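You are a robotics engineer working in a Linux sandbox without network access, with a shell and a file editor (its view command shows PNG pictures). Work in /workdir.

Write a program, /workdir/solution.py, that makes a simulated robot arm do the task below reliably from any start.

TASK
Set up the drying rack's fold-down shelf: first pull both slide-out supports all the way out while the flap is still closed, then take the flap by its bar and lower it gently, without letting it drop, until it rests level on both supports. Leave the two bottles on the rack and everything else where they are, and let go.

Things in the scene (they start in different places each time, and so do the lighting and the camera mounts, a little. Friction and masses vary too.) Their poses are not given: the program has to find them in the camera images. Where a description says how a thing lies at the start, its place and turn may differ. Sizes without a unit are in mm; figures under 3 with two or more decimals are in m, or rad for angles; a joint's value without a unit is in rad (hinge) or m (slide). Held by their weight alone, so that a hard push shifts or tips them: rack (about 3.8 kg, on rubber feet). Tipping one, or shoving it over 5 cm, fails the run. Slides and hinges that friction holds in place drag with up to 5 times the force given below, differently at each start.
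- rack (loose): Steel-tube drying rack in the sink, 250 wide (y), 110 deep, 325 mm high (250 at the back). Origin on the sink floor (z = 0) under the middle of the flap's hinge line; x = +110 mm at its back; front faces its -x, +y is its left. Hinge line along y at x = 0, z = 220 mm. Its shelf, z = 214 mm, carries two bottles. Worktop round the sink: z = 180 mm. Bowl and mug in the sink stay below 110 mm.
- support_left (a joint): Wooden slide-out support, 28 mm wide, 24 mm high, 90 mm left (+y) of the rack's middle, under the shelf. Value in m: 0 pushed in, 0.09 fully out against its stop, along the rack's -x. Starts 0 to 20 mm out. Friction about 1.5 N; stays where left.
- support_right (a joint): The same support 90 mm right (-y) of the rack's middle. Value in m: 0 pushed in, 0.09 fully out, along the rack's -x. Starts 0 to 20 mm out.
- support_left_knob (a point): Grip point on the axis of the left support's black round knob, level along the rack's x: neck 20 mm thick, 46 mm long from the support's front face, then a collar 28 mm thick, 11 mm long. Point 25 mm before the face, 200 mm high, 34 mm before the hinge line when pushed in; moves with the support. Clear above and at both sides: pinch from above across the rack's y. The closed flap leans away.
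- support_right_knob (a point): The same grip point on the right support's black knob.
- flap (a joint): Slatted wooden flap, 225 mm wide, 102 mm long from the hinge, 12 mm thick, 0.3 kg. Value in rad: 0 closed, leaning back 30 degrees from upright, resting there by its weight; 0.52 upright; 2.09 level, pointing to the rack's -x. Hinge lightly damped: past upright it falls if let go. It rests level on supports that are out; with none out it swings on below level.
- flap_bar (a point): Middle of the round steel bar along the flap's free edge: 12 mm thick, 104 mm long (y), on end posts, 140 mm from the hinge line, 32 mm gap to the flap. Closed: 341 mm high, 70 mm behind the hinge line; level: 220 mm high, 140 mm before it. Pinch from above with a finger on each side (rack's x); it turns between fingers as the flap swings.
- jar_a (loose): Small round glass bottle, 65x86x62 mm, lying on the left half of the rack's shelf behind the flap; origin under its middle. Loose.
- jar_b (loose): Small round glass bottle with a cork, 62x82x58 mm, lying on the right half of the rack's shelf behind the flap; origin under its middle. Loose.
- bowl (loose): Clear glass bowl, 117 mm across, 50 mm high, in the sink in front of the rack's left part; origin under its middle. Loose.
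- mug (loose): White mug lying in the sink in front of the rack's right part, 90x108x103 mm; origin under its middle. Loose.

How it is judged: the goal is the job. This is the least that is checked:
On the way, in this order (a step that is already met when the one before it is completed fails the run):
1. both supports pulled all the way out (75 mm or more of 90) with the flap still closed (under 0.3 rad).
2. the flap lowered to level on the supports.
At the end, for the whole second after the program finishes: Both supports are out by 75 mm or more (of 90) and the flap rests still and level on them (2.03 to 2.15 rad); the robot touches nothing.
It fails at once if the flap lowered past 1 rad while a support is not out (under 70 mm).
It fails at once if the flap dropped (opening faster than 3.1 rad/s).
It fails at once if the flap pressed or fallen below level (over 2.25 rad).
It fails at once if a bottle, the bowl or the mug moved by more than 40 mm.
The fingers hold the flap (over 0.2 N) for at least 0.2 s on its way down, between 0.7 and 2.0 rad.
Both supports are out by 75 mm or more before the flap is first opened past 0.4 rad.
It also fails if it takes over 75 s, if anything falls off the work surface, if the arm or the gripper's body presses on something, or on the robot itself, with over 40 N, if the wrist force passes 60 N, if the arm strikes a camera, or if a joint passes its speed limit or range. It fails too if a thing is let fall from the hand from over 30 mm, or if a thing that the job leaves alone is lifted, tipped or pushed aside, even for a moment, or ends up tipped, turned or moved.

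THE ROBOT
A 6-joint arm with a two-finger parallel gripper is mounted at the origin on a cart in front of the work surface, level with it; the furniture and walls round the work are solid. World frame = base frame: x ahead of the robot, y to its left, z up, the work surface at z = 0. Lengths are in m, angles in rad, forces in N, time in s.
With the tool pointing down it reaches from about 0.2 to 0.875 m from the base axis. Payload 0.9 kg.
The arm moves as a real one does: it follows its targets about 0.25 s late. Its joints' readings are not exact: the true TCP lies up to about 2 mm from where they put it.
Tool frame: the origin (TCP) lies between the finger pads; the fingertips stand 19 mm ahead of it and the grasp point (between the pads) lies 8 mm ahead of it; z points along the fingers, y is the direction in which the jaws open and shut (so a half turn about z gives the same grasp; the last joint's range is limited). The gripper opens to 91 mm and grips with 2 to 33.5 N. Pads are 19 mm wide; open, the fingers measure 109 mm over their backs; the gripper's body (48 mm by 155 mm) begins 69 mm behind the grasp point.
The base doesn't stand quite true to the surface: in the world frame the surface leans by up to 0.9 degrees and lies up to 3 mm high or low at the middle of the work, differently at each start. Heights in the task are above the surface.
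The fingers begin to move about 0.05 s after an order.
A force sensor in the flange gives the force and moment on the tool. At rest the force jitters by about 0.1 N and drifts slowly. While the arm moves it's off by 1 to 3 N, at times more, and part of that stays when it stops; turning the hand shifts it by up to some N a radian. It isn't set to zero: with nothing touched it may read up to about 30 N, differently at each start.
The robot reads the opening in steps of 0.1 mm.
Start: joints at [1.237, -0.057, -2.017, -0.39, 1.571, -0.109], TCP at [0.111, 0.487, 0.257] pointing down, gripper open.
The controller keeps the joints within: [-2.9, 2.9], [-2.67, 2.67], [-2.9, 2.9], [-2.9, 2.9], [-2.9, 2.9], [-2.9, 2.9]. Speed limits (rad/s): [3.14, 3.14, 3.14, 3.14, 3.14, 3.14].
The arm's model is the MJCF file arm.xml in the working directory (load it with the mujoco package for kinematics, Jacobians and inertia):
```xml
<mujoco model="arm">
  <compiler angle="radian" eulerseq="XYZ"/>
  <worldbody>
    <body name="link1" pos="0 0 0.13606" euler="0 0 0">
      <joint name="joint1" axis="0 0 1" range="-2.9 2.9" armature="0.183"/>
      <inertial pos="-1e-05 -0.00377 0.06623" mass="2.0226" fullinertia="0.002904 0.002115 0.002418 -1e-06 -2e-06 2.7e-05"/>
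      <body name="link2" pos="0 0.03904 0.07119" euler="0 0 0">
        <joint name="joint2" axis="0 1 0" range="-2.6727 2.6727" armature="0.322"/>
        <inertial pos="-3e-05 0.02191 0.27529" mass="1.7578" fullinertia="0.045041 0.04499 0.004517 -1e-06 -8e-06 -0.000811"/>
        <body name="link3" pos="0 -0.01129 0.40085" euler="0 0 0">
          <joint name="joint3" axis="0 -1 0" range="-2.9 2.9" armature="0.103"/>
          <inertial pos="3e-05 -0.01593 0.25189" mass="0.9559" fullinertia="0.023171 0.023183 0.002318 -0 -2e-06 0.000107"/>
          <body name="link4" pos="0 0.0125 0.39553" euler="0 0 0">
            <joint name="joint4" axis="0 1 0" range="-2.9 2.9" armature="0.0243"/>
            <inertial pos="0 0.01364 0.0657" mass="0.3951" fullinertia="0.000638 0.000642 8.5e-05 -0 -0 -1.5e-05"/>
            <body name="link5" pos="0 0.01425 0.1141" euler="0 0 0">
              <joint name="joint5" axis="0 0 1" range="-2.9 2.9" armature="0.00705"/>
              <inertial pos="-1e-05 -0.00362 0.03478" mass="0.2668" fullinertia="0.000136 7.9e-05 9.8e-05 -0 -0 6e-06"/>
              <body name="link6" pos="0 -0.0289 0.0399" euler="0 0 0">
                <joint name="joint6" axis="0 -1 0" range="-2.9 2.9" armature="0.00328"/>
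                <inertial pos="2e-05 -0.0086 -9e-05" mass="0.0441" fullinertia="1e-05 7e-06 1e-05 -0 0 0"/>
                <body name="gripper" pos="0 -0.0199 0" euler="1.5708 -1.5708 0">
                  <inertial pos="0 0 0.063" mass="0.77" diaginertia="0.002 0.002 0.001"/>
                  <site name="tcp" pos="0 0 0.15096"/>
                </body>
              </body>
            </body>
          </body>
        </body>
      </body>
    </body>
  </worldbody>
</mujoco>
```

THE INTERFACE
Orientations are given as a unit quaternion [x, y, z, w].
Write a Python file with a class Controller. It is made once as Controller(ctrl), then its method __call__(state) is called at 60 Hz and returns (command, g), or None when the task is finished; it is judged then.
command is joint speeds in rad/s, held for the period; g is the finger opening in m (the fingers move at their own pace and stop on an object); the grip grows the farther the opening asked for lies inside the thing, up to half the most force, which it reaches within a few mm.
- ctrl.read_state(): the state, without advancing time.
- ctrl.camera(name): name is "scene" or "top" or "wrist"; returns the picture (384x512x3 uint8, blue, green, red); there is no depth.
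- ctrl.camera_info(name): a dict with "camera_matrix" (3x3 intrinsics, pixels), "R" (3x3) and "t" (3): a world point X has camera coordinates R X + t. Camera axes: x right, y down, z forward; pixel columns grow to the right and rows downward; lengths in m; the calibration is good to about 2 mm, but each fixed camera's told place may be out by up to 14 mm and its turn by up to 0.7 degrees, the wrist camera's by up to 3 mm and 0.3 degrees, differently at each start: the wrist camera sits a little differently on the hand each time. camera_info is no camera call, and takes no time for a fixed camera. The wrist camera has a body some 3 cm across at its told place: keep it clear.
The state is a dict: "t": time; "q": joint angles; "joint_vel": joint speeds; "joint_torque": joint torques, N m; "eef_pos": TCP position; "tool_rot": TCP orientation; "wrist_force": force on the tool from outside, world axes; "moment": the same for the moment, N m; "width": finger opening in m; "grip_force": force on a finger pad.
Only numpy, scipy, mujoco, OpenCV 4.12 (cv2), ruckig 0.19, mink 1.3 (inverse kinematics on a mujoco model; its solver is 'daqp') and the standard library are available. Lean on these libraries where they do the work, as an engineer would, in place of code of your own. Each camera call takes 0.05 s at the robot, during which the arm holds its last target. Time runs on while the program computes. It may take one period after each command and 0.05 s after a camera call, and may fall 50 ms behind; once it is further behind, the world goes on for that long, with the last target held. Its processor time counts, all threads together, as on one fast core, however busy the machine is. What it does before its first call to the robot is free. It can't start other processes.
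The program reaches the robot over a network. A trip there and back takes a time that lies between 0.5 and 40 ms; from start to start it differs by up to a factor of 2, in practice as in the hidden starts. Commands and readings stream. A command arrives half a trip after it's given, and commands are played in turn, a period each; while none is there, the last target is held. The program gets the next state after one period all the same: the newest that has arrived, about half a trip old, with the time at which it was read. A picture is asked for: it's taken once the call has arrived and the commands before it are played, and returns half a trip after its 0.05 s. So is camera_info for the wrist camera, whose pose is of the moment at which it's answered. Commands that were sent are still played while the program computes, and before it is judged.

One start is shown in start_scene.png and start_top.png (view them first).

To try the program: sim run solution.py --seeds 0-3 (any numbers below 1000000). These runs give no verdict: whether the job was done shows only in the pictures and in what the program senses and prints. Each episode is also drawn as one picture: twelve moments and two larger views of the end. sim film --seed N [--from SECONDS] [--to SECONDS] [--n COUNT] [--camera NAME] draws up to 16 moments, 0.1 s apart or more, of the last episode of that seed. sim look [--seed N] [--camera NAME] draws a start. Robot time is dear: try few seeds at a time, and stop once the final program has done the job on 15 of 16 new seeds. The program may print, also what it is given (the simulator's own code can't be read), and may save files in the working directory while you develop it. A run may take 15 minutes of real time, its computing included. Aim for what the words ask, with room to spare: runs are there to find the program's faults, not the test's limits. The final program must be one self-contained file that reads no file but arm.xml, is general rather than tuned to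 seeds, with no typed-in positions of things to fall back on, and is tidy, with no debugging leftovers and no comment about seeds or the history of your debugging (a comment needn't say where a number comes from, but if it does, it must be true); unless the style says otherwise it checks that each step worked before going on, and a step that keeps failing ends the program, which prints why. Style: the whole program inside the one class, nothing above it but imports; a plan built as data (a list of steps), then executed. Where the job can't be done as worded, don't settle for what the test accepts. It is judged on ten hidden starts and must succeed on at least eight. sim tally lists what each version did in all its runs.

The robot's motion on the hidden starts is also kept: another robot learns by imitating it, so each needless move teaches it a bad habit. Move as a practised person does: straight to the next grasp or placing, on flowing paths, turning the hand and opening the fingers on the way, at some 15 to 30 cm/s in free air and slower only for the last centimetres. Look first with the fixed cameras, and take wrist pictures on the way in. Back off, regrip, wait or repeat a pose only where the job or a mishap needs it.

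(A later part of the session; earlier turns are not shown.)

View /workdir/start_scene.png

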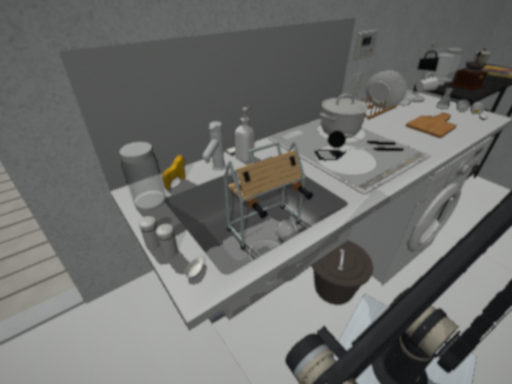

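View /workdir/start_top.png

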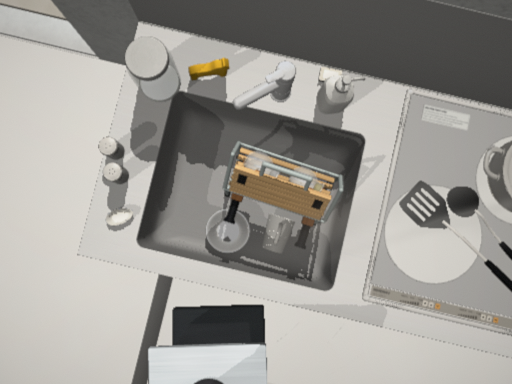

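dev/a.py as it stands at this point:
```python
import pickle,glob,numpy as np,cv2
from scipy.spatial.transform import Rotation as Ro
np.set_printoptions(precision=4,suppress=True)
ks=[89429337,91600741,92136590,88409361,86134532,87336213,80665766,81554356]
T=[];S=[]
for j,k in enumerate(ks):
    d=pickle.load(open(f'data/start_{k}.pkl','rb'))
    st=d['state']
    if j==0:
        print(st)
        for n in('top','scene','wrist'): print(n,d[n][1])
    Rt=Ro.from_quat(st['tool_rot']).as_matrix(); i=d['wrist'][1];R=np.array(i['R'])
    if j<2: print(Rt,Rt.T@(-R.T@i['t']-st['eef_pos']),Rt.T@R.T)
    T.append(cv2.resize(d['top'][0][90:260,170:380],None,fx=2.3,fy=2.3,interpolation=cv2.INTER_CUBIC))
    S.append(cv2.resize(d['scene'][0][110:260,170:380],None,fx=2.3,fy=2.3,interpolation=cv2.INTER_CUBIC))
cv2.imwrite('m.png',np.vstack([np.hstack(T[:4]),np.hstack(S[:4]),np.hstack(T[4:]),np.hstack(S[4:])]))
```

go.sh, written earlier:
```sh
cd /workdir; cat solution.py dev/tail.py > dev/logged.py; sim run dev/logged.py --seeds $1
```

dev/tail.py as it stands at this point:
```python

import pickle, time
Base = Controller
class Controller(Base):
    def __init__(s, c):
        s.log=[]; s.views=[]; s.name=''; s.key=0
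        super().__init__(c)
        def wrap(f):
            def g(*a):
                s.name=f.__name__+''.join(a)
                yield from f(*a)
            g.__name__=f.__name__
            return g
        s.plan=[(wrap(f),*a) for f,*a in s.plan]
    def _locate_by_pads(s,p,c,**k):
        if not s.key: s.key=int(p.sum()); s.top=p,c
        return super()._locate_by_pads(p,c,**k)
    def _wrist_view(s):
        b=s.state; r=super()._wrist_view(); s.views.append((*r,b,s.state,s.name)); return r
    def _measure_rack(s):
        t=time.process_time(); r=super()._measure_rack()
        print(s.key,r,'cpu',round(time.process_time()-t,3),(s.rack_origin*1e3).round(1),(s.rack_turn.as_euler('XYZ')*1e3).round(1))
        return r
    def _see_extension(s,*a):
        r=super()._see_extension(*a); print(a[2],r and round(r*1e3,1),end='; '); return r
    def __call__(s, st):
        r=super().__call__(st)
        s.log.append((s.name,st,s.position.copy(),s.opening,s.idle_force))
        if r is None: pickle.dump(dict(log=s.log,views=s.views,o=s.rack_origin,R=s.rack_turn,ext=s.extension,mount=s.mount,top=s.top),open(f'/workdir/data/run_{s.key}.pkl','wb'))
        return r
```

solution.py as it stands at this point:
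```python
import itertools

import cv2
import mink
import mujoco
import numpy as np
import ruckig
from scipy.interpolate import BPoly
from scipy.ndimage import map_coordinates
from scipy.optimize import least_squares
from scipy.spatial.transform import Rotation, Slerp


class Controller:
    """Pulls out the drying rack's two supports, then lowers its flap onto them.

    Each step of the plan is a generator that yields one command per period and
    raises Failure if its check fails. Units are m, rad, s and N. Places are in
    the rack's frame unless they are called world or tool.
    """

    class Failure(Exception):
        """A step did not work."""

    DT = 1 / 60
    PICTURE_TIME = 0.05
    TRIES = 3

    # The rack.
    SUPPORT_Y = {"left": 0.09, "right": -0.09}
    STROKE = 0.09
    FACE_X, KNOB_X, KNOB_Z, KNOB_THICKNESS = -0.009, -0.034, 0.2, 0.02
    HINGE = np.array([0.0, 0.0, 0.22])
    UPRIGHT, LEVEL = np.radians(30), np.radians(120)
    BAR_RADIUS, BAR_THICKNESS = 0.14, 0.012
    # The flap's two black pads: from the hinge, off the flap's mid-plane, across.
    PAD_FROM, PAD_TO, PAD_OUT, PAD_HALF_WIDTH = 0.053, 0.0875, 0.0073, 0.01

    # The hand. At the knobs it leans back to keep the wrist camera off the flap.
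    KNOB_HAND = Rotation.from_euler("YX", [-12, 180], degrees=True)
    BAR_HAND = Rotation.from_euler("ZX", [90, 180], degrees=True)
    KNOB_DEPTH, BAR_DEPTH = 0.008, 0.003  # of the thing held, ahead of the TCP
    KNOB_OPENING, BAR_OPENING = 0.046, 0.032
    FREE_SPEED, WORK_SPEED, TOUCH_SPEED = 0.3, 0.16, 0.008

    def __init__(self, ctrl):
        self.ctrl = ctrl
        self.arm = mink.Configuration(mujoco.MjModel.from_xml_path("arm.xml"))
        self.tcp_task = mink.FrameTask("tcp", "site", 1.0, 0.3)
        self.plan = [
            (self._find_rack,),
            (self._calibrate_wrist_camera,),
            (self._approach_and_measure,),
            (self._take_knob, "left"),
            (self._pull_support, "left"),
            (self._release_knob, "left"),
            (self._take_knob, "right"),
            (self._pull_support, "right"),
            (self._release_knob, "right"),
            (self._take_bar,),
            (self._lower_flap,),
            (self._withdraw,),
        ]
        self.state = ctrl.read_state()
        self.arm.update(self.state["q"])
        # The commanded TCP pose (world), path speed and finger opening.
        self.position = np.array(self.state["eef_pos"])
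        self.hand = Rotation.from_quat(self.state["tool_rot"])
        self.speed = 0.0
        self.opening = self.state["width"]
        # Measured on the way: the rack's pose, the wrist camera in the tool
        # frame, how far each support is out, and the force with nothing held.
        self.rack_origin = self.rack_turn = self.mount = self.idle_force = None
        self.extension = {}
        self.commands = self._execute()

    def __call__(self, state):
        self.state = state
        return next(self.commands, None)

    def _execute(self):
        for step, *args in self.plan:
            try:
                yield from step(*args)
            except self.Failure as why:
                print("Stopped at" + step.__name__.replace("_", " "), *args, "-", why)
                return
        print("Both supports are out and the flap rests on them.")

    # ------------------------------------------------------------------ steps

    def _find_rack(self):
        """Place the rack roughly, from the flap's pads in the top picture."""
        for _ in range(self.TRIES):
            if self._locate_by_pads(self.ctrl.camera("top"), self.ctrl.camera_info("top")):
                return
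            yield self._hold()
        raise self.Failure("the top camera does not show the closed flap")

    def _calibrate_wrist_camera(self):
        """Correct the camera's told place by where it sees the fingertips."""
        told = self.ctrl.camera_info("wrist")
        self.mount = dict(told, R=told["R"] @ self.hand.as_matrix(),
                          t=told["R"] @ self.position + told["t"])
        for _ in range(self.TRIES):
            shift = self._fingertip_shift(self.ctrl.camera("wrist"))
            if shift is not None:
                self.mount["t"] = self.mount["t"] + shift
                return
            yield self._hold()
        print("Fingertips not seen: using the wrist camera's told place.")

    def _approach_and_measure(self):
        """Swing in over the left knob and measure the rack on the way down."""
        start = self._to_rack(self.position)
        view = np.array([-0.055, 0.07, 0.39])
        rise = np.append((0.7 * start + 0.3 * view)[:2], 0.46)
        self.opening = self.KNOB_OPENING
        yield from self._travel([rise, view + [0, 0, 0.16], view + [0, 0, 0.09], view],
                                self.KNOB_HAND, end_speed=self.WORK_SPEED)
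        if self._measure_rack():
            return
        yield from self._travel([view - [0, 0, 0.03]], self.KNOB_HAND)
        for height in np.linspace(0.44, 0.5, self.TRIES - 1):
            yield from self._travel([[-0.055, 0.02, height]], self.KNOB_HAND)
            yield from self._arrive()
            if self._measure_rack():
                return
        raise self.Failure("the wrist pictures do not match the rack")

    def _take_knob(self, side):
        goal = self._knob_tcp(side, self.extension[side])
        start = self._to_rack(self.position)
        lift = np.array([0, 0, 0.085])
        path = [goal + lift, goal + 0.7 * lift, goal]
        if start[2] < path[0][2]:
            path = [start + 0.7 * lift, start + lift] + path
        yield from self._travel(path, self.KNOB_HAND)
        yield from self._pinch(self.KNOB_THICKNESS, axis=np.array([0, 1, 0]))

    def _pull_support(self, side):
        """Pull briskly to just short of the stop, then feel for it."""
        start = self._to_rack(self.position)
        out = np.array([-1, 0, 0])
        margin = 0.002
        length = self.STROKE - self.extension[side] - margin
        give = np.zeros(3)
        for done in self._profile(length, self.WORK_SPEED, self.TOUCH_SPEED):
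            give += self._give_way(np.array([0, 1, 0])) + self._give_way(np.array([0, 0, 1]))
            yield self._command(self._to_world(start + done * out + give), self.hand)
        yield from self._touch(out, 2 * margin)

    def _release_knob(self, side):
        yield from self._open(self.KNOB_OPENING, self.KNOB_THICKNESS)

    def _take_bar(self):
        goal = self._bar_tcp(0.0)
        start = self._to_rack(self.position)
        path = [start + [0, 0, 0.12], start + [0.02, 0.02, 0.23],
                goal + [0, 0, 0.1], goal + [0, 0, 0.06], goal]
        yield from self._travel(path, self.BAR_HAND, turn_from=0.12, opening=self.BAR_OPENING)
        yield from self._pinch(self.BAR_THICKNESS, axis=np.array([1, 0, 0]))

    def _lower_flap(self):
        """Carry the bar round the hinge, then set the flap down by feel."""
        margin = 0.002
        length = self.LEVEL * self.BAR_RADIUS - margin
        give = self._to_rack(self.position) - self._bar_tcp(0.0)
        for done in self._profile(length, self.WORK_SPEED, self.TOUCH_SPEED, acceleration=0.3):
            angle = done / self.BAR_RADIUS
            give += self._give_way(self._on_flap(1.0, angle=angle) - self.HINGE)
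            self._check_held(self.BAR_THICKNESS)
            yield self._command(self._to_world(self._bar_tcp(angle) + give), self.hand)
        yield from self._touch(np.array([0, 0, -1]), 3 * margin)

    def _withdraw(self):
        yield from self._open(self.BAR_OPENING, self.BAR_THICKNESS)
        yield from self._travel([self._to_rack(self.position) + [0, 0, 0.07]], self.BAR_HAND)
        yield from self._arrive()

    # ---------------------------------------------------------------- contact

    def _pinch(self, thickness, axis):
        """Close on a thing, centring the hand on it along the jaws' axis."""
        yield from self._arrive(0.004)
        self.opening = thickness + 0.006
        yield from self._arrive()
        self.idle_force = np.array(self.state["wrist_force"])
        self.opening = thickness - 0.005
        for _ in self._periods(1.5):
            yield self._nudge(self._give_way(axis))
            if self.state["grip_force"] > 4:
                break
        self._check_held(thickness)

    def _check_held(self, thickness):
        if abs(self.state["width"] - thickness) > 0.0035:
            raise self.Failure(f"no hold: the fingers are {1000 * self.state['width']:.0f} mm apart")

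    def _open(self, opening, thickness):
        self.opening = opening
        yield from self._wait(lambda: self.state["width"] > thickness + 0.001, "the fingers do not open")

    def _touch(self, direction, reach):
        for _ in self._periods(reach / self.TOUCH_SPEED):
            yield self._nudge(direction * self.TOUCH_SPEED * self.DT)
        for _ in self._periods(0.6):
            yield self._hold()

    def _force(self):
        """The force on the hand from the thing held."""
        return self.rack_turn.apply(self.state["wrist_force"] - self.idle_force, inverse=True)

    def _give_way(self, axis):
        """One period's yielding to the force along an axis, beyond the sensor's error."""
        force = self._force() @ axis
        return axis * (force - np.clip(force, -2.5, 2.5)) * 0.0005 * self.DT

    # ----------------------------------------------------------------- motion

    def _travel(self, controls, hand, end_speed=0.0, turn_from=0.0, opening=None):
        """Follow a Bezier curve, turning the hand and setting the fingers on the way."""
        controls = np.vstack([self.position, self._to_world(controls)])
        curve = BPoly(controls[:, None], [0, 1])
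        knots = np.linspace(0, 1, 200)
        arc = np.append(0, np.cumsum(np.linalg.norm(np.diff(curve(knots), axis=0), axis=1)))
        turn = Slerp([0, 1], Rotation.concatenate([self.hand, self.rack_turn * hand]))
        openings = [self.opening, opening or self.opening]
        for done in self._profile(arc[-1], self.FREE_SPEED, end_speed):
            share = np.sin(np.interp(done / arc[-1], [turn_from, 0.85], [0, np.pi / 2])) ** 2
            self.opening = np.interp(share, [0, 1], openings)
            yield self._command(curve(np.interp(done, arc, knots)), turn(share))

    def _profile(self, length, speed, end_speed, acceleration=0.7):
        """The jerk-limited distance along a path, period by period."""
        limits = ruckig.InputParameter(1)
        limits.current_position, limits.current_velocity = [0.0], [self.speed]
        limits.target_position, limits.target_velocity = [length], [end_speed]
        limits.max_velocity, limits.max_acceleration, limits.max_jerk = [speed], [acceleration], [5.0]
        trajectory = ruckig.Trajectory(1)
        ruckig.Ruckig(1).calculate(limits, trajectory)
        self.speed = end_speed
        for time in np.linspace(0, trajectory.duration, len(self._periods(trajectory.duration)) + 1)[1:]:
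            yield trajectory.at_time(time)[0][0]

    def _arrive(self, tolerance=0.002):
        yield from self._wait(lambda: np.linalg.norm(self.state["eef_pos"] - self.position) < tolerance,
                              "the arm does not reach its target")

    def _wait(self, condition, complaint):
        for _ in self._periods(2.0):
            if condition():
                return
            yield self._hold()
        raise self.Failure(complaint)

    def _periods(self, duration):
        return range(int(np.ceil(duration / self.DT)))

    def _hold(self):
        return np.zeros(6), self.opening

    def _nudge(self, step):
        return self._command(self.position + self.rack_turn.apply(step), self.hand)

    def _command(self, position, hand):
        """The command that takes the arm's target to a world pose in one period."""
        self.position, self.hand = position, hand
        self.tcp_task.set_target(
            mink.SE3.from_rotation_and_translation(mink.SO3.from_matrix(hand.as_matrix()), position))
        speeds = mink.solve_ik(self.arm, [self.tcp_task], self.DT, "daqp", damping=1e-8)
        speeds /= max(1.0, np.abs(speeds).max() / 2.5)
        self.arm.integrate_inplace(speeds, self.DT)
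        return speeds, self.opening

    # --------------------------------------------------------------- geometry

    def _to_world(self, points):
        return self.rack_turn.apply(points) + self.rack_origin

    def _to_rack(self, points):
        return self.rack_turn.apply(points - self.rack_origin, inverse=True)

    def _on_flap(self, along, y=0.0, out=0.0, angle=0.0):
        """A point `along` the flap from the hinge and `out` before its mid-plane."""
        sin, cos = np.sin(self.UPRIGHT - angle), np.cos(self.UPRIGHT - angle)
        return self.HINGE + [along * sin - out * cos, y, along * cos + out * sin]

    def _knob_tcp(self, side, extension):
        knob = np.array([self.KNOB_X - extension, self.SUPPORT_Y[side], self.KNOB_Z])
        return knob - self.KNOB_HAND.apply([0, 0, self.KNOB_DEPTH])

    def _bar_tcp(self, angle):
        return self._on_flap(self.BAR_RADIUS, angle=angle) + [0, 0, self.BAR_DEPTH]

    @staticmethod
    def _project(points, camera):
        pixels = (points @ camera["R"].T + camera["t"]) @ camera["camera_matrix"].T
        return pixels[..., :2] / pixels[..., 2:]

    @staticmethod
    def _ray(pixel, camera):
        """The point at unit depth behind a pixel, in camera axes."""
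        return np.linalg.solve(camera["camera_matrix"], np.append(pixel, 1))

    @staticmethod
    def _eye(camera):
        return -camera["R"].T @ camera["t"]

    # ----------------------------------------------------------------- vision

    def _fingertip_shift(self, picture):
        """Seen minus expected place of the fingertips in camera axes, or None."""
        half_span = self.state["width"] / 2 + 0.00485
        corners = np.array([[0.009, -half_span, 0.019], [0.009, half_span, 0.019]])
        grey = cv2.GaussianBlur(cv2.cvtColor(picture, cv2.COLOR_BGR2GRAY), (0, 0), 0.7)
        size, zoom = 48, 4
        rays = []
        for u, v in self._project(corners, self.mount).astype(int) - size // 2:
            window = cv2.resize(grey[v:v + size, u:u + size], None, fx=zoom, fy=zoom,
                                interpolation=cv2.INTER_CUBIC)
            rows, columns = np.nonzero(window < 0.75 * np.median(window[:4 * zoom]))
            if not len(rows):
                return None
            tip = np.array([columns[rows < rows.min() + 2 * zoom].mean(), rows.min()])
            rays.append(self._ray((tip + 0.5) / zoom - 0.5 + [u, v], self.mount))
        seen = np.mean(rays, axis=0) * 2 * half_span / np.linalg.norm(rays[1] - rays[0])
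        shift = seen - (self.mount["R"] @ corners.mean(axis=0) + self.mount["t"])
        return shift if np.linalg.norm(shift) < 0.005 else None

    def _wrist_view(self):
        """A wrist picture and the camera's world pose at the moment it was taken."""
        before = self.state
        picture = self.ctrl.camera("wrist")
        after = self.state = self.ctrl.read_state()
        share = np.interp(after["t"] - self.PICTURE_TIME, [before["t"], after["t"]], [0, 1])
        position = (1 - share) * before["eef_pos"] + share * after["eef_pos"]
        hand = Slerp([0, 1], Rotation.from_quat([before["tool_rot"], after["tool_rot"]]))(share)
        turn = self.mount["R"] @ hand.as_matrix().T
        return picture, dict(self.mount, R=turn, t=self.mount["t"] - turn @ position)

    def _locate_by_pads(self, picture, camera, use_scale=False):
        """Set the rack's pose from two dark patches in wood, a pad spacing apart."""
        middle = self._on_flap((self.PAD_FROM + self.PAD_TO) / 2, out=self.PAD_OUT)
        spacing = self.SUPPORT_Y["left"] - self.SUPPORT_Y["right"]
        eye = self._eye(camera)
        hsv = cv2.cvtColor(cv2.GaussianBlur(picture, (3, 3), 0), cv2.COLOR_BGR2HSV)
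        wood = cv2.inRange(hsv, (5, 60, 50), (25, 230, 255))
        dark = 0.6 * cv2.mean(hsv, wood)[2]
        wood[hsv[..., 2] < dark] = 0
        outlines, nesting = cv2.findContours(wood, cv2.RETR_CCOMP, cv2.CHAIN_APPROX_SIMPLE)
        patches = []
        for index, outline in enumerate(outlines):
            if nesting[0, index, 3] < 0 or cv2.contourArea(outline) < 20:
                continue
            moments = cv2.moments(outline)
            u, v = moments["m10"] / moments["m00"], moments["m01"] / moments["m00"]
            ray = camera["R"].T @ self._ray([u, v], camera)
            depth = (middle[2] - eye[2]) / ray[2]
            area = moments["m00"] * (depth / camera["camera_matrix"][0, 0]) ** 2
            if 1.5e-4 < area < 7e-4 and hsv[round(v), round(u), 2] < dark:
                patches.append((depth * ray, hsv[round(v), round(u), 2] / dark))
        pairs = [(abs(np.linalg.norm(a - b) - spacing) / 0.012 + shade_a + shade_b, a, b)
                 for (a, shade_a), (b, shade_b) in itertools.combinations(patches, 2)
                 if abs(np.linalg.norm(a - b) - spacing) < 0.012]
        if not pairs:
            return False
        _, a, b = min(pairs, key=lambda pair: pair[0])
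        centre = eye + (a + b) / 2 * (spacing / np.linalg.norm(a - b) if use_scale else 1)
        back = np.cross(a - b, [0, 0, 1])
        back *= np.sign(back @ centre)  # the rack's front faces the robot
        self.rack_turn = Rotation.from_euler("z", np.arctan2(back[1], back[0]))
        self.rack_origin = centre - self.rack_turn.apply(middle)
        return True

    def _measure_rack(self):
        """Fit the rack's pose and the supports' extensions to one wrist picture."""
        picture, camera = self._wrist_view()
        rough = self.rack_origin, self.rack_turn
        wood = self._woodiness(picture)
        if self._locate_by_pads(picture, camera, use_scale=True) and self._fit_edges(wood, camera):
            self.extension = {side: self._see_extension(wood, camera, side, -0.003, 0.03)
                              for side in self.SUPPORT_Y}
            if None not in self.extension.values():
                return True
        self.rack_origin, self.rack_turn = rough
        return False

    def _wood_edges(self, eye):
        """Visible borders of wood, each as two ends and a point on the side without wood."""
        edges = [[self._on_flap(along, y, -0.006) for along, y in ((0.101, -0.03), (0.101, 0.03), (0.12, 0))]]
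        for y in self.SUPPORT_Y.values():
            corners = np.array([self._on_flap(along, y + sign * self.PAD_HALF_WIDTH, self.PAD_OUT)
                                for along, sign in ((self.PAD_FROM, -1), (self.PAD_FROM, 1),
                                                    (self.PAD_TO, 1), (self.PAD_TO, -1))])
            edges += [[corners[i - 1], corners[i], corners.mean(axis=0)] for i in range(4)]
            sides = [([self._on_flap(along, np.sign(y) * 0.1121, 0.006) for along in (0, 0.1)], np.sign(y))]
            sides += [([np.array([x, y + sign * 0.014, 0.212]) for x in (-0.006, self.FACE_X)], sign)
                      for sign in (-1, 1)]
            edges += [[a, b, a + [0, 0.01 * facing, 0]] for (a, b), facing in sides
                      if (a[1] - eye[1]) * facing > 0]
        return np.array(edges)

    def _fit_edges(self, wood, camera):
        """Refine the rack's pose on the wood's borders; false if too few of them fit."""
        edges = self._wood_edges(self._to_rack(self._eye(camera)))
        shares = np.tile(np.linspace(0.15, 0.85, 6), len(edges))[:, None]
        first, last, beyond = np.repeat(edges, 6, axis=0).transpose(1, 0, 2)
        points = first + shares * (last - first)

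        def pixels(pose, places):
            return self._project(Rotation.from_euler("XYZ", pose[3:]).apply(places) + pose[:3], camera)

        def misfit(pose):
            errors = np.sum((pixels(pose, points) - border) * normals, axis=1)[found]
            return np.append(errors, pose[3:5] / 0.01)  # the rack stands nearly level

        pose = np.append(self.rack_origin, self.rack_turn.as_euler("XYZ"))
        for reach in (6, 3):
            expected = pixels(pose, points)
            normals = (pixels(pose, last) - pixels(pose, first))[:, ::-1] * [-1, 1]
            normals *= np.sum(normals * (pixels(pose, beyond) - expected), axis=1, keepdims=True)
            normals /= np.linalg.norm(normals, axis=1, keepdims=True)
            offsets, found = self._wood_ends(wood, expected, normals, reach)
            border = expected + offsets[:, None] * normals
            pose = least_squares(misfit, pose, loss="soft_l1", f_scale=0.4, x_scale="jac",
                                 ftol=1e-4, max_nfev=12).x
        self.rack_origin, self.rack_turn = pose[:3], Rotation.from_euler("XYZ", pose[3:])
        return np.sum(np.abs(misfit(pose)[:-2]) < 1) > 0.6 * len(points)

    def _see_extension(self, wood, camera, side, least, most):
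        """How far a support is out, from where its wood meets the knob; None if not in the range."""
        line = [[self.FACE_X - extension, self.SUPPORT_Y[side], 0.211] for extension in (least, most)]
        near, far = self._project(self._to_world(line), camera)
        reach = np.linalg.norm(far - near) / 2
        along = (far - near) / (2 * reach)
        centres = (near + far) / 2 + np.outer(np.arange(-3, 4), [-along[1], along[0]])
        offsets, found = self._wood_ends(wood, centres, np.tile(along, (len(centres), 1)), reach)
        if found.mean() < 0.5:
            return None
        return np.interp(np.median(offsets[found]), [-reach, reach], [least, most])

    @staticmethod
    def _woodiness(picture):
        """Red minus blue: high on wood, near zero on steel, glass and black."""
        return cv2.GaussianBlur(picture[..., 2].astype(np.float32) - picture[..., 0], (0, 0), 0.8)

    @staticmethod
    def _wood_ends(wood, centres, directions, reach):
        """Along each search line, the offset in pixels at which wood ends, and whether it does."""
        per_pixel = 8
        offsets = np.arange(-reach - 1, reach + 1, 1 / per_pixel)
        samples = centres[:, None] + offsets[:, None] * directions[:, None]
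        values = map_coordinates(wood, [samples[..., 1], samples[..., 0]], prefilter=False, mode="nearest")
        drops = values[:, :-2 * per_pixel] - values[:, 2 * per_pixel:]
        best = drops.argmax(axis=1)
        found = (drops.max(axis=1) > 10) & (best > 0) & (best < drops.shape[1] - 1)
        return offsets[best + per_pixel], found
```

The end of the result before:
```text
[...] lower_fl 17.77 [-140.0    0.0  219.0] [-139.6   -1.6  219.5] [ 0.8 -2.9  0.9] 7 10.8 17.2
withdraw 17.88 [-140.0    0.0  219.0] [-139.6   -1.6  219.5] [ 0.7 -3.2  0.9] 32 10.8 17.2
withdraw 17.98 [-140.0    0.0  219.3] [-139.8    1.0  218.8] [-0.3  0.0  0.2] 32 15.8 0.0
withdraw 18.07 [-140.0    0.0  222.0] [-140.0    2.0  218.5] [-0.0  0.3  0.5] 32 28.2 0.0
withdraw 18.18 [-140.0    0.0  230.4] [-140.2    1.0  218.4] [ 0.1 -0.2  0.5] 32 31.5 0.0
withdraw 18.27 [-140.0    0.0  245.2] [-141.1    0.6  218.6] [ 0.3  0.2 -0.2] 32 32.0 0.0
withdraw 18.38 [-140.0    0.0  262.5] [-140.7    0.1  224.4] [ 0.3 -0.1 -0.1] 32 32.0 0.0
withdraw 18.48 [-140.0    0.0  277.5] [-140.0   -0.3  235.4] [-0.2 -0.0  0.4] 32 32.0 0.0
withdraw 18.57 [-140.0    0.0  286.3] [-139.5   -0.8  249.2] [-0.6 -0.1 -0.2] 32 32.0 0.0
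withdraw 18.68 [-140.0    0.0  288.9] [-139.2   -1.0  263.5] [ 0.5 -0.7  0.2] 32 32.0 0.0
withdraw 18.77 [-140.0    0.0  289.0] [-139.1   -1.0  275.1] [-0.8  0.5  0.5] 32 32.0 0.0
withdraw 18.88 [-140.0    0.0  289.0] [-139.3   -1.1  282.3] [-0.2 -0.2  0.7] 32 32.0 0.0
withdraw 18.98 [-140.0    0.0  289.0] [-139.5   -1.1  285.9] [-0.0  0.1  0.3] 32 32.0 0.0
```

```bash
cd /workdir; sim film --seed 1 --from 14.2 --to 18.2 --n 12 --camera wrist | tee /tmp/o; cp $(grep -o '/workdir.*png' /tmp/o) m.png
```

View /workdir/m.png

```text
picture: /workdir/pics/part_0_1.png
```

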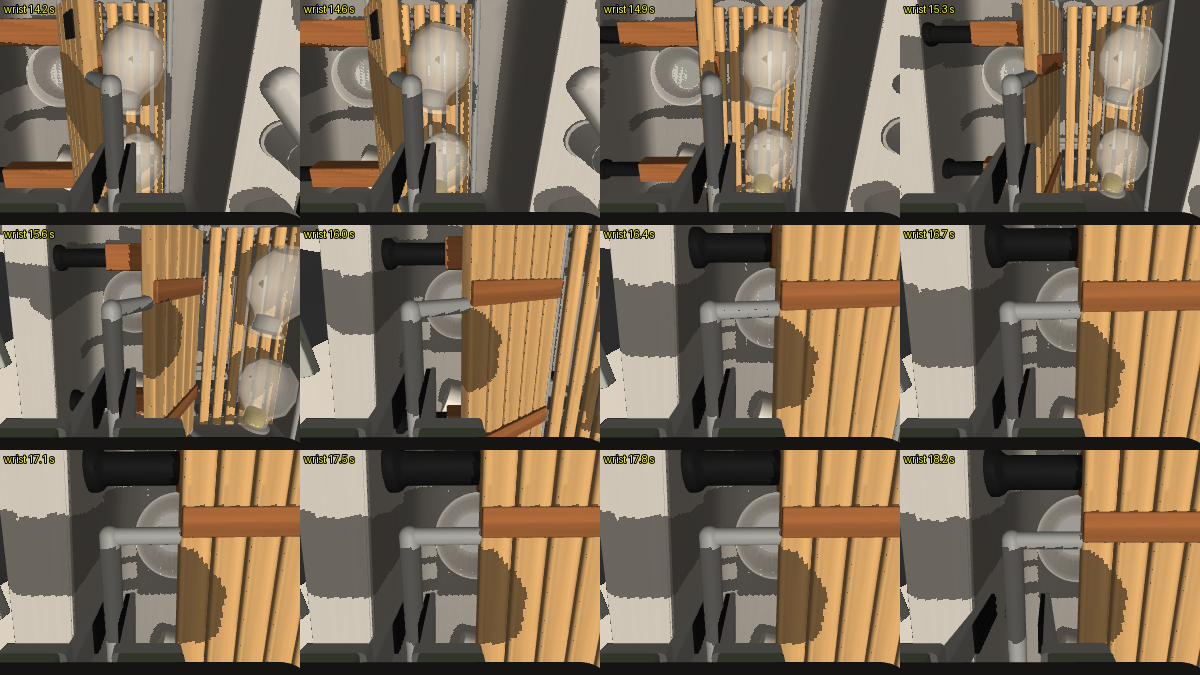

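```bash
cd /workdir; cat > dev/edit.py <<'EOF'
s=open('solution.py').read()
def between(a,b,new):
    global s
    i=s.index(a);j=s.index(b,i);s=s[:i]+new+s[j:]
def rep(a,b):
    global s
    assert s.count(a)==1,a
    s=s.replace(a,b)
rep('''    KNOB_OPENING, BAR_OPENING = 0.046, 0.032
    FREE_SPEED, WORK_SPEED, TOUCH_SPEED = 0.3, 0.16, 0.008
''','''    KNOB_OPENING, BAR_OPENING, BAR_RELEASE = 0.046, 0.038, 0.03
    FREE_SPEED, WORK_SPEED, TOUCH_SPEED = 0.3, 0.16, 0.01
''')
rep('''    SUPPORT_Y = {"left": 0.09, "right": -0.09}
    STROKE = 0.09
''','''    BACK, LEFT, UP = np.eye(3)
    SUPPORT_Y = {"left": 0.09, "right": -0.09}
    STROKE, FULLY_OUT = 0.09, 0.086
''')
rep('''            (self._release_knob, "left"),\n''','')
rep('''            (self._release_knob, "right"),\n''','')
between('        # Measured on the way','        self.commands','''        # Measured on the way. Rack poses are x, y, z and three Euler angles.
        self.rack = None
        self.rack_from_top = None  # as the top camera sees it, with that camera's error
        self.mount = None  # the wrist camera in the tool frame
        self.idle_force = None  # the reading just before the last pinch
        self.extension = {}
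''')
between('    def _find_rack','    def _calibrate','''    def _find_rack(self):
        """Place the rack roughly with the top camera."""
        for _ in range(self.TRIES):
            self.rack = self.rack_from_top = self._see_rack(*self._top_view())
            if self.rack is not None:
                return
            yield self._hold()
        raise self.Failure("the top camera does not show the closed flap")

''')
between('        if self._measure_rack():\n            return\n        yield from','    # ----------------------------------------------------------------- motion','''        if not self._measure_rack():
            yield from self._travel([view - 0.035 * self.UP], self.KNOB_HAND)
            yield from self._look_again()

    def _take_knob(self, side):
        yield from self._take(lambda: self._knob_tcp(side), self.KNOB_HAND, self.KNOB_OPENING,
                              self.KNOB_THICKNESS, clearance=0.085)

    def _pull_support(self, side):
        """Pull briskly to just short of the stop, feel for it, let go and check by sight."""
        for attempt in range(self.TRIES):
            if attempt:
                yield from self._take_knob(side)
            start = self._to_rack(self.position)
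            length = self.STROKE - self.extension[side]
            stop = self._to_rack(self.state["eef_pos"]) - length * self.BACK
            for done in self._profile(max(length - 0.002, 0.001), self.WORK_SPEED, self.TOUCH_SPEED):
                start += self._give_way(self.LEFT)
                yield self._command(self._to_world(start - done * self.BACK), self.hand)
            yield from self._feel_for(stop, -self.BACK, early=0.002, late=0.0003)
            self.opening = self.KNOB_OPENING
            yield self._hold()
            self._follow_rack()
            self.extension[side] = self._see_extension(*self._wrist_view(), side, least=0.04)
            yield from self._let_go(self.KNOB_OPENING)
            if self.extension[side] is None:
                yield from self._look_again()
            if self.extension[side] > self.FULLY_OUT:
                return
        raise self.Failure(f"the support comes out only {1000 * self.extension[side]:.0f} mm")

    def _take_bar(self):
        """Aim slightly to the front: there the flap yields, behind is its stop."""
        yield from self._take(lambda: self._bar_tcp(self.TAKE_ANGLE), self.BAR_HAND, self.BAR_OPENING,
                              self.BAR_THICKNESS, clearance=0.1)

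    def _lower_flap(self):
        """Carry the bar round the hinge, then set the flap down by feel."""
        length = (self.LEVEL - self.TAKE_ANGLE) * self.BAR_RADIUS - 0.002
        give = self._to_rack(self.position) - self._bar_tcp(self.TAKE_ANGLE)
        for done in self._profile(length, self.WORK_SPEED, self.TOUCH_SPEED, acceleration=0.3):
            angle = self.TAKE_ANGLE + done / self.BAR_RADIUS
            give += self._give_way(self._on_flap(1.0, angle=angle) - self.HINGE)
            self._check_held(self.BAR_THICKNESS)
            yield self._command(self._to_world(self._bar_tcp(angle) + give), self.hand)
        # The bar rolls along the pads as it turns, so the hand's last height varies.
        if not (yield from self._feel_for(self._bar_tcp(self.LEVEL), -self.UP, early=0.008, late=0.016)):
            raise self.Failure("the flap does not meet the supports")

    def _withdraw(self):
        yield from self._let_go(self.BAR_RELEASE)
        yield from self._travel([self._to_rack(self.position) + 0.07 * self.UP], self.BAR_HAND)
        yield from self._arrive(0.01)

    # ---------------------------------------------------------------- contact

    def _take(self, goal, hand, opening, thickness, clearance):
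        """Pinch a thing from above, at goal(); after a miss, measure the rack afresh."""
        for tries_left in reversed(range(self.TRIES)):
            try:
                yield from self._hop(goal(), hand, opening, clearance)
                yield from self._pinch(thickness, jaws=hand.apply([0, 1, 0]))
                return
            except self.Failure:
                yield from self._let_go(opening)
                if not tries_left:
                    raise
            yield from self._look_again()

    def _look_again(self):
        """Measure the rack from a standstill above it."""
        for height in np.linspace(0.43, 0.49, self.TRIES):
            yield from self._hop(np.array([-0.055, 0.05, height]), self.KNOB_HAND, self.KNOB_OPENING, 0.0)
            yield from self._arrive(0.005)
            if self._measure_rack():
                return
        raise self.Failure("the wrist pictures do not match the rack")

    def _pinch(self, thickness, jaws):
        """Close the fingers as the hand arrives, yielding along the jaws' axis."""
        yield from self._arrive(0.012)
        self.opening = thickness + 0.008
        yield from self._arrive(0.004)
        self.idle_force = np.array(self.state["wrist_force"])
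        self.opening = thickness - 0.005
        for _ in self._periods(1.0):
            yield self._nudge(self._give_way(jaws))
            if self.state["grip_force"] > 8 and self.state["width"] < thickness + 0.001:
                break
        self._check_held(thickness)

    def _check_held(self, thickness):
        if abs(self.state["width"] - thickness) > 0.0035:
            raise self.Failure(f"no hold: the fingers are {1000 * self.state['width']:.0f} mm apart")

    def _let_go(self, opening):
        self.opening = opening
        yield from self._wait(lambda: self.state["grip_force"] < 1, "the fingers do not let go")

    def _feel_for(self, place, direction, early, late):
        """Creep on until resistance rises, from `early` before a place to `late` past it; true if it does."""
        resistance = []
        for _ in self._periods(1.5 + late / self.TOUCH_SPEED):
            resistance.append(-self._force() @ direction)
            past = (self._to_rack(self.state["eef_pos"]) - place) @ direction
            if past > -early and min(resistance[-3:]) > np.median(resistance) + 2.0:
                return True
            if past > late:
                break
            yield self._nudge(direction * self.TOUCH_SPEED * self.DT)
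        return False

    def _force(self):
        """The force on the hand from the thing held."""
        return self._turn(self.rack).apply(self.state["wrist_force"] - self.idle_force, inverse=True)

    def _give_way(self, axis):
        """One period's yielding to the force along an axis, beyond the sensor's error."""
        force = self._force() @ axis
        return axis * (force - np.clip(force, -2.5, 2.5)) * 0.0005 * self.DT

''')
rep('''    def _travel(self, controls, hand, end_speed=0.0, turn_from=0.0, opening=None):
''','''    def _hop(self, goal, hand, opening, clearance):
        """Leave upwards, arch over and come straight down on the goal."""
        start = self._to_rack(self.position)
        rise = max(goal[2] + clearance - start[2], 0.0) * self.UP
        fall = clearance * self.UP
        yield from self._travel([start + 0.7 * rise, start + rise, goal + fall, goal + 0.7 * fall, goal],
                                hand, opening)

    def _travel(self, controls, hand, opening=None, end_speed=0.0):
''')
rep('[turn_from, 0.85]','[0.1, 0.85]')
rep('self.rack_turn * hand','self._turn(self.rack) * hand')
rep('''        self.opening = self.KNOB_OPENING
        yield from self._travel([rise, view + [0, 0, 0.16], view + [0, 0, 0.09], view],
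                                self.KNOB_HAND, end_speed''','''        yield from self._travel([rise, view + 0.16 * self.UP, view + 0.09 * self.UP, view],
                                self.KNOB_HAND, self.KNOB_OPENING, end_speed''')
rep('def _arrive(self, tolerance=0.002)','def _arrive(self, tolerance)')
rep('''    def _hold(self):
''','''    def _hold(self):
        self.speed = 0.0
''')
rep('self.rack_turn.apply(step)','self._turn(self.rack).apply(step)')
between('    def _to_world','    def _on_flap','''    @staticmethod
    def _turn(pose):
        return Rotation.from_euler("XYZ", pose[3:])

    def _place(self, pose, points):
        return self._turn(pose).apply(points) + pose[:3]

    def _to_world(self, points):
        return self._place(self.rack, points)

    def _to_rack(self, points):
        return self._turn(self.rack).apply(points - self.rack[:3], inverse=True)

''')
rep('def _knob_tcp(self, side, extension)','def _knob_tcp(self, side)')
rep('self.KNOB_X - extension,','self.KNOB_X - self.extension[side],')
rep('''    def _wrist_view(self):''','''    def _top_view(self):
        picture = self.ctrl.camera("top")
        self.state = self.ctrl.read_state()
        return picture, self.ctrl.camera_info("top")

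    def _wrist_view(self):''')
rep('''    def _locate_by_pads(self, picture, camera, use_scale=False):
        """Set the rack's pose from two dark patches in wood, a pad spacing apart."""''','''    def _measure_rack(self):
        """Take the rack's pose and the supports' extensions from a wrist picture, if it shows them."""
        view = self._wrist_view()
        pose = self._see_rack(*view)
        if pose is None:
            return False
        self.rack = pose
        self.extension = {side: self._see_extension(*view, side) for side in self.SUPPORT_Y}
        return None not in self.extension.values()

    def _follow_rack(self):
        """Move the rack's pose by what the top camera has seen it slide, if that exceeds its noise."""
        old, new = self.rack_from_top, self._see_rack(*self._top_view())
        if new is None:
            return
        middle = self._on_flap(self.PAD_FROM)
        slide = (self._place(new, middle) - self._place(old, middle)) * [1, 1, 0]
        if np.linalg.norm(slide) > 0.001 or abs(new[5] - old[5]) > 0.01:
            moved = self._to_world(middle) + slide
            self.rack[5] += new[5] - old[5]
            self.rack[:3] += moved - self._to_world(middle)
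            self.rack_from_top = new

    def _see_rack(self, picture, camera):
        """The pose of the rack with its flap closed, or None."""
        pose = self._locate_by_pads(picture, camera)
        return None if pose is None else self._fit_edges(pose, self._woodiness(picture), camera)

    def _locate_by_pads(self, picture, camera):
        """A rough pose from two dark patches in wood, a pad spacing apart, or None."""''')
between('        if not pairs:','    def _wood_edges','''        if not pairs:
            return None
        _, a, b = min(pairs, key=lambda pair: pair[0])
        centre = eye + (a + b) / 2 * spacing / np.linalg.norm(a - b)
        back = np.cross(a - b, self.UP)
        back *= np.sign(back @ centre)  # the rack's front faces the robot
        pose = np.append(np.zeros(5), np.arctan2(back[1], back[0]))
        pose[:3] = centre - self._place(pose, middle)
        return pose

''')
rep('''    def _fit_edges(self, wood, camera):
        """Refine the rack's pose on the wood's borders; false if too few of them fit."""
        edges = self._wood_edges(self._to_rack(self._eye(camera)))''','''    def _fit_edges(self, pose, wood, camera):
        """The pose refined on the wood's borders, or None if too few of them fit."""
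        edges = self._wood_edges(self._turn(pose).apply(self._eye(camera) - pose[:3], inverse=True))''')
rep('Rotation.from_euler("XYZ", pose[3:]).apply(places) + pose[:3]','self._place(pose, places)')
rep('''        pose = np.append(self.rack_origin, self.rack_turn.as_euler("XYZ"))\n''','')
between('        self.rack_origin, self.rack_turn = pose','        line = ','''        return pose if np.sum(np.abs(misfit(pose)[:-2]) < 1) > 0.6 * len(points) else None

    def _see_extension(self, picture, camera, side, least=-0.003):
        """How far a support is out, from where its wood meets the knob, or None."""
        wood, most = self._woodiness(picture), self.STROKE + 0.008
''')
rep('''    KNOB_OPENING, BAR_OPENING, BAR''','''    TAKE_ANGLE = 0.02  # the flap angle for which the hand is placed at the bar
    KNOB_OPENING, BAR_OPENING, BAR''')
open('solution.py','w').write(s)
EOF
python dev/edit.py; grep -n "rack_turn\|rack_origin" solution.py
cat > dev/tail.py <<'E'

import pickle, time
Base = Controller
class Controller(Base):
    def __init__(s, c):
        s.log=[]; s.views=[]; s.tops=[]; s.name=''; s.key=0
        np.set_printoptions(precision=1,suppress=True,floatmode='fixed')
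        super().__init__(c)
        def wrap(f):
            def g(*a):
                s.name=f.__name__+''.join(a)
                yield from f(*a)
            g.__name__=f.__name__
            return g
        s.plan=[(wrap(f),*a) for f,*a in s.plan]
    def _top_view(s):
        r=super()._top_view(); s.tops.append(r)
        if not s.key: s.key=int(r[0].sum()); print('key',s.key)
        return r
    def _wrist_view(s):
        b=s.state; r=super()._wrist_view(); s.views.append((*r,b,s.state,s.name)); return r
    def _see_rack(s,p,c):
        r=super()._see_rack(p,c)
        print('top' if s._eye(c)[2]>1 else 'wrist',None if r is None else 1e3*np.r_[s._place(r,s._on_flap(.053)),r[3:]],end=' ')
        return r
    def _see_extension(s,*a,**k):
        r=super()._see_extension(*a,**k); print(a[2],r and round(r*1e3,1),end='\n' if k or a[2]=='right' else ' '); return r
    def _feel_for(s,p,d,**k):
        r=yield from super()._feel_for(p,d,**k)
        print('felt',r,round(1e3*(s._to_rack(s.state['eef_pos'])-p)@d,1),s._force(),end=' ');return r
    def _look_again(s):
        print('LOOK AGAIN'); yield from super()._look_again()
    def __call__(s, st):
        r=super().__call__(st)
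        s.log.append((s.name,st,s.position.copy(),s.opening,s.idle_force))
        if r is None: pickle.dump(dict(log=s.log,views=s.views,o=s.rack[:3],R=s._turn(s.rack),ext=s.extension,mount=s.mount,tops=s.tops),open(f'/workdir/data/run_{s.key}.pkl','wb'))
        return r
E
cat > dev/t.py <<'E'
import sys;sys.path.insert(0,'.')
from solution import *
import glob,pickle,time
np.set_printoptions(precision=1,suppress=True)
c=Controller.__new__(Controller)
for f in sorted(glob.glob('data/start*')):
    d=pickle.load(open(f,'rb'));t=time.time();p=c._see_rack(*d['top']);print(None if p is None else p*1e3,c._locate_by_pads(*d['top'])*1e3,round(time.time()-t,3))
E
python dev/t.py && sh dev/go.sh 1-3
```

```text
[ 531.8 -187.8    4.4   -4.1    3.  -171.2] [ 532.8 -186.9    4.4    0.     0.  -172.3] 0.016
[ 575.1  -85.1    0.9    3.3   -4.1 -150.6] [ 574.2  -86.1    2.2    0.     0.  -149. ] 0.012
[ 575.5 -123.9  -10.9    0.1    0.8 -161.5] [ 576.4 -124.2  -13.7    0.     0.  -159.3] 0.011
[ 543.2 -169.4  -10.4    5.3   -0.8 -462.9] [ 542.8 -171.3   -8.9    0.     0.  -461.5] 0.011
[ 575.9 -194.     1.8   -3.4   -1.2 -156.1] [ 575.6 -193.2    2.1    0.     0.  -156.9] 0.013
[ 579.1  -74.2    5.9    5.2   -1.4 -382.6] [ 578.7  -75.5    6.3    0.     0.  -384.2] 0.012
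[ 540.6  -90.7   -6.4    2.8    0.5 -202.4] [ 540.9  -91.7   -6.6    0.     0.  -203.4] 0.013
[ 546.2 -165.1    6.7    7.7  -10.5 -632.6] [ 543.5 -167.4    5.9    0.     0.  -631.6] 0.01
seed 1: ran (18.33 s)
  peaks (forces smoothed over 0.04 s; joint_speed as a share of its limit): {'wrist_N': 10.68, 'joint_speed': 0.58}
  printed:
    key 91600741
    top [ 566.7  -96.8  259.4    2.8    0.5 -202.4] wrist [ 575.6 -112.0  264.0   -0.2   17.5 -199.3] left 15.2 right 5.8
    felt False 0.4 [5.4 4.9 0.1] top [ 566.3  -96.9  260.6    1.3    1.0 -201.8] left 90.2
    felt False 0.4 [ 7.8 -1.7 -1.6] top [ 565.9  -96.8  260.5    0.9    0.5 -200.8] right 90.1
    felt True 6.0 [-1.0 -2.4  4.4] Both supports are out and the flap rests on them.
seed 2: ran (7.78 s)
  peaks (forces smoothed over 0.04 s; joint_speed as a share of its limit): {'wrist_N': 1.1, 'joint_speed': 0.26}
  printed:
    key 92136590
    top [ 564.8 -182.8  272.7    7.7  -10.5 -632.6] wrist None LOOK AGAIN
    wrist None wrist None wrist None Stopped at approach and measure - the wrist pictures do not match the rack
seed 3: ran (18.43 s)
  peaks (forces smoothed over 0.04 s; joint_speed as a share of its limit): {'wrist_N': 11.37, 'joint_speed': 0.57}
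  printed:
    key 88409361
    top [ 601.8 -197.2  267.7   -3.4   -1.2 -156.1] wrist [ 601.4 -185.4  261.9    1.5   -5.5 -159.3] left 0.3 right 19.2
    felt False 0.4 [ 2.8 -4.7  2.0] top [ 601.4 -197.0  268.0   -3.0   -1.1 -156.3] left 90.1
    felt False 0.3 [ 7.3 -3.0 -1.2] top [ 600.9 -196.6  268.5   -3.1   -0.5 -158.9] right 89.0
    felt True 6.5 [-4.9  1.5  4.2] Both supports are out and the flap rests on them.
seed 1 drawn, picture: /workdir/pics/film_15_1.png
seed 2 drawn, picture: /workdir/pics/film_15_2.png
seed 3 drawn, picture: /workdir/pics/film_15_3.png
3 run
```

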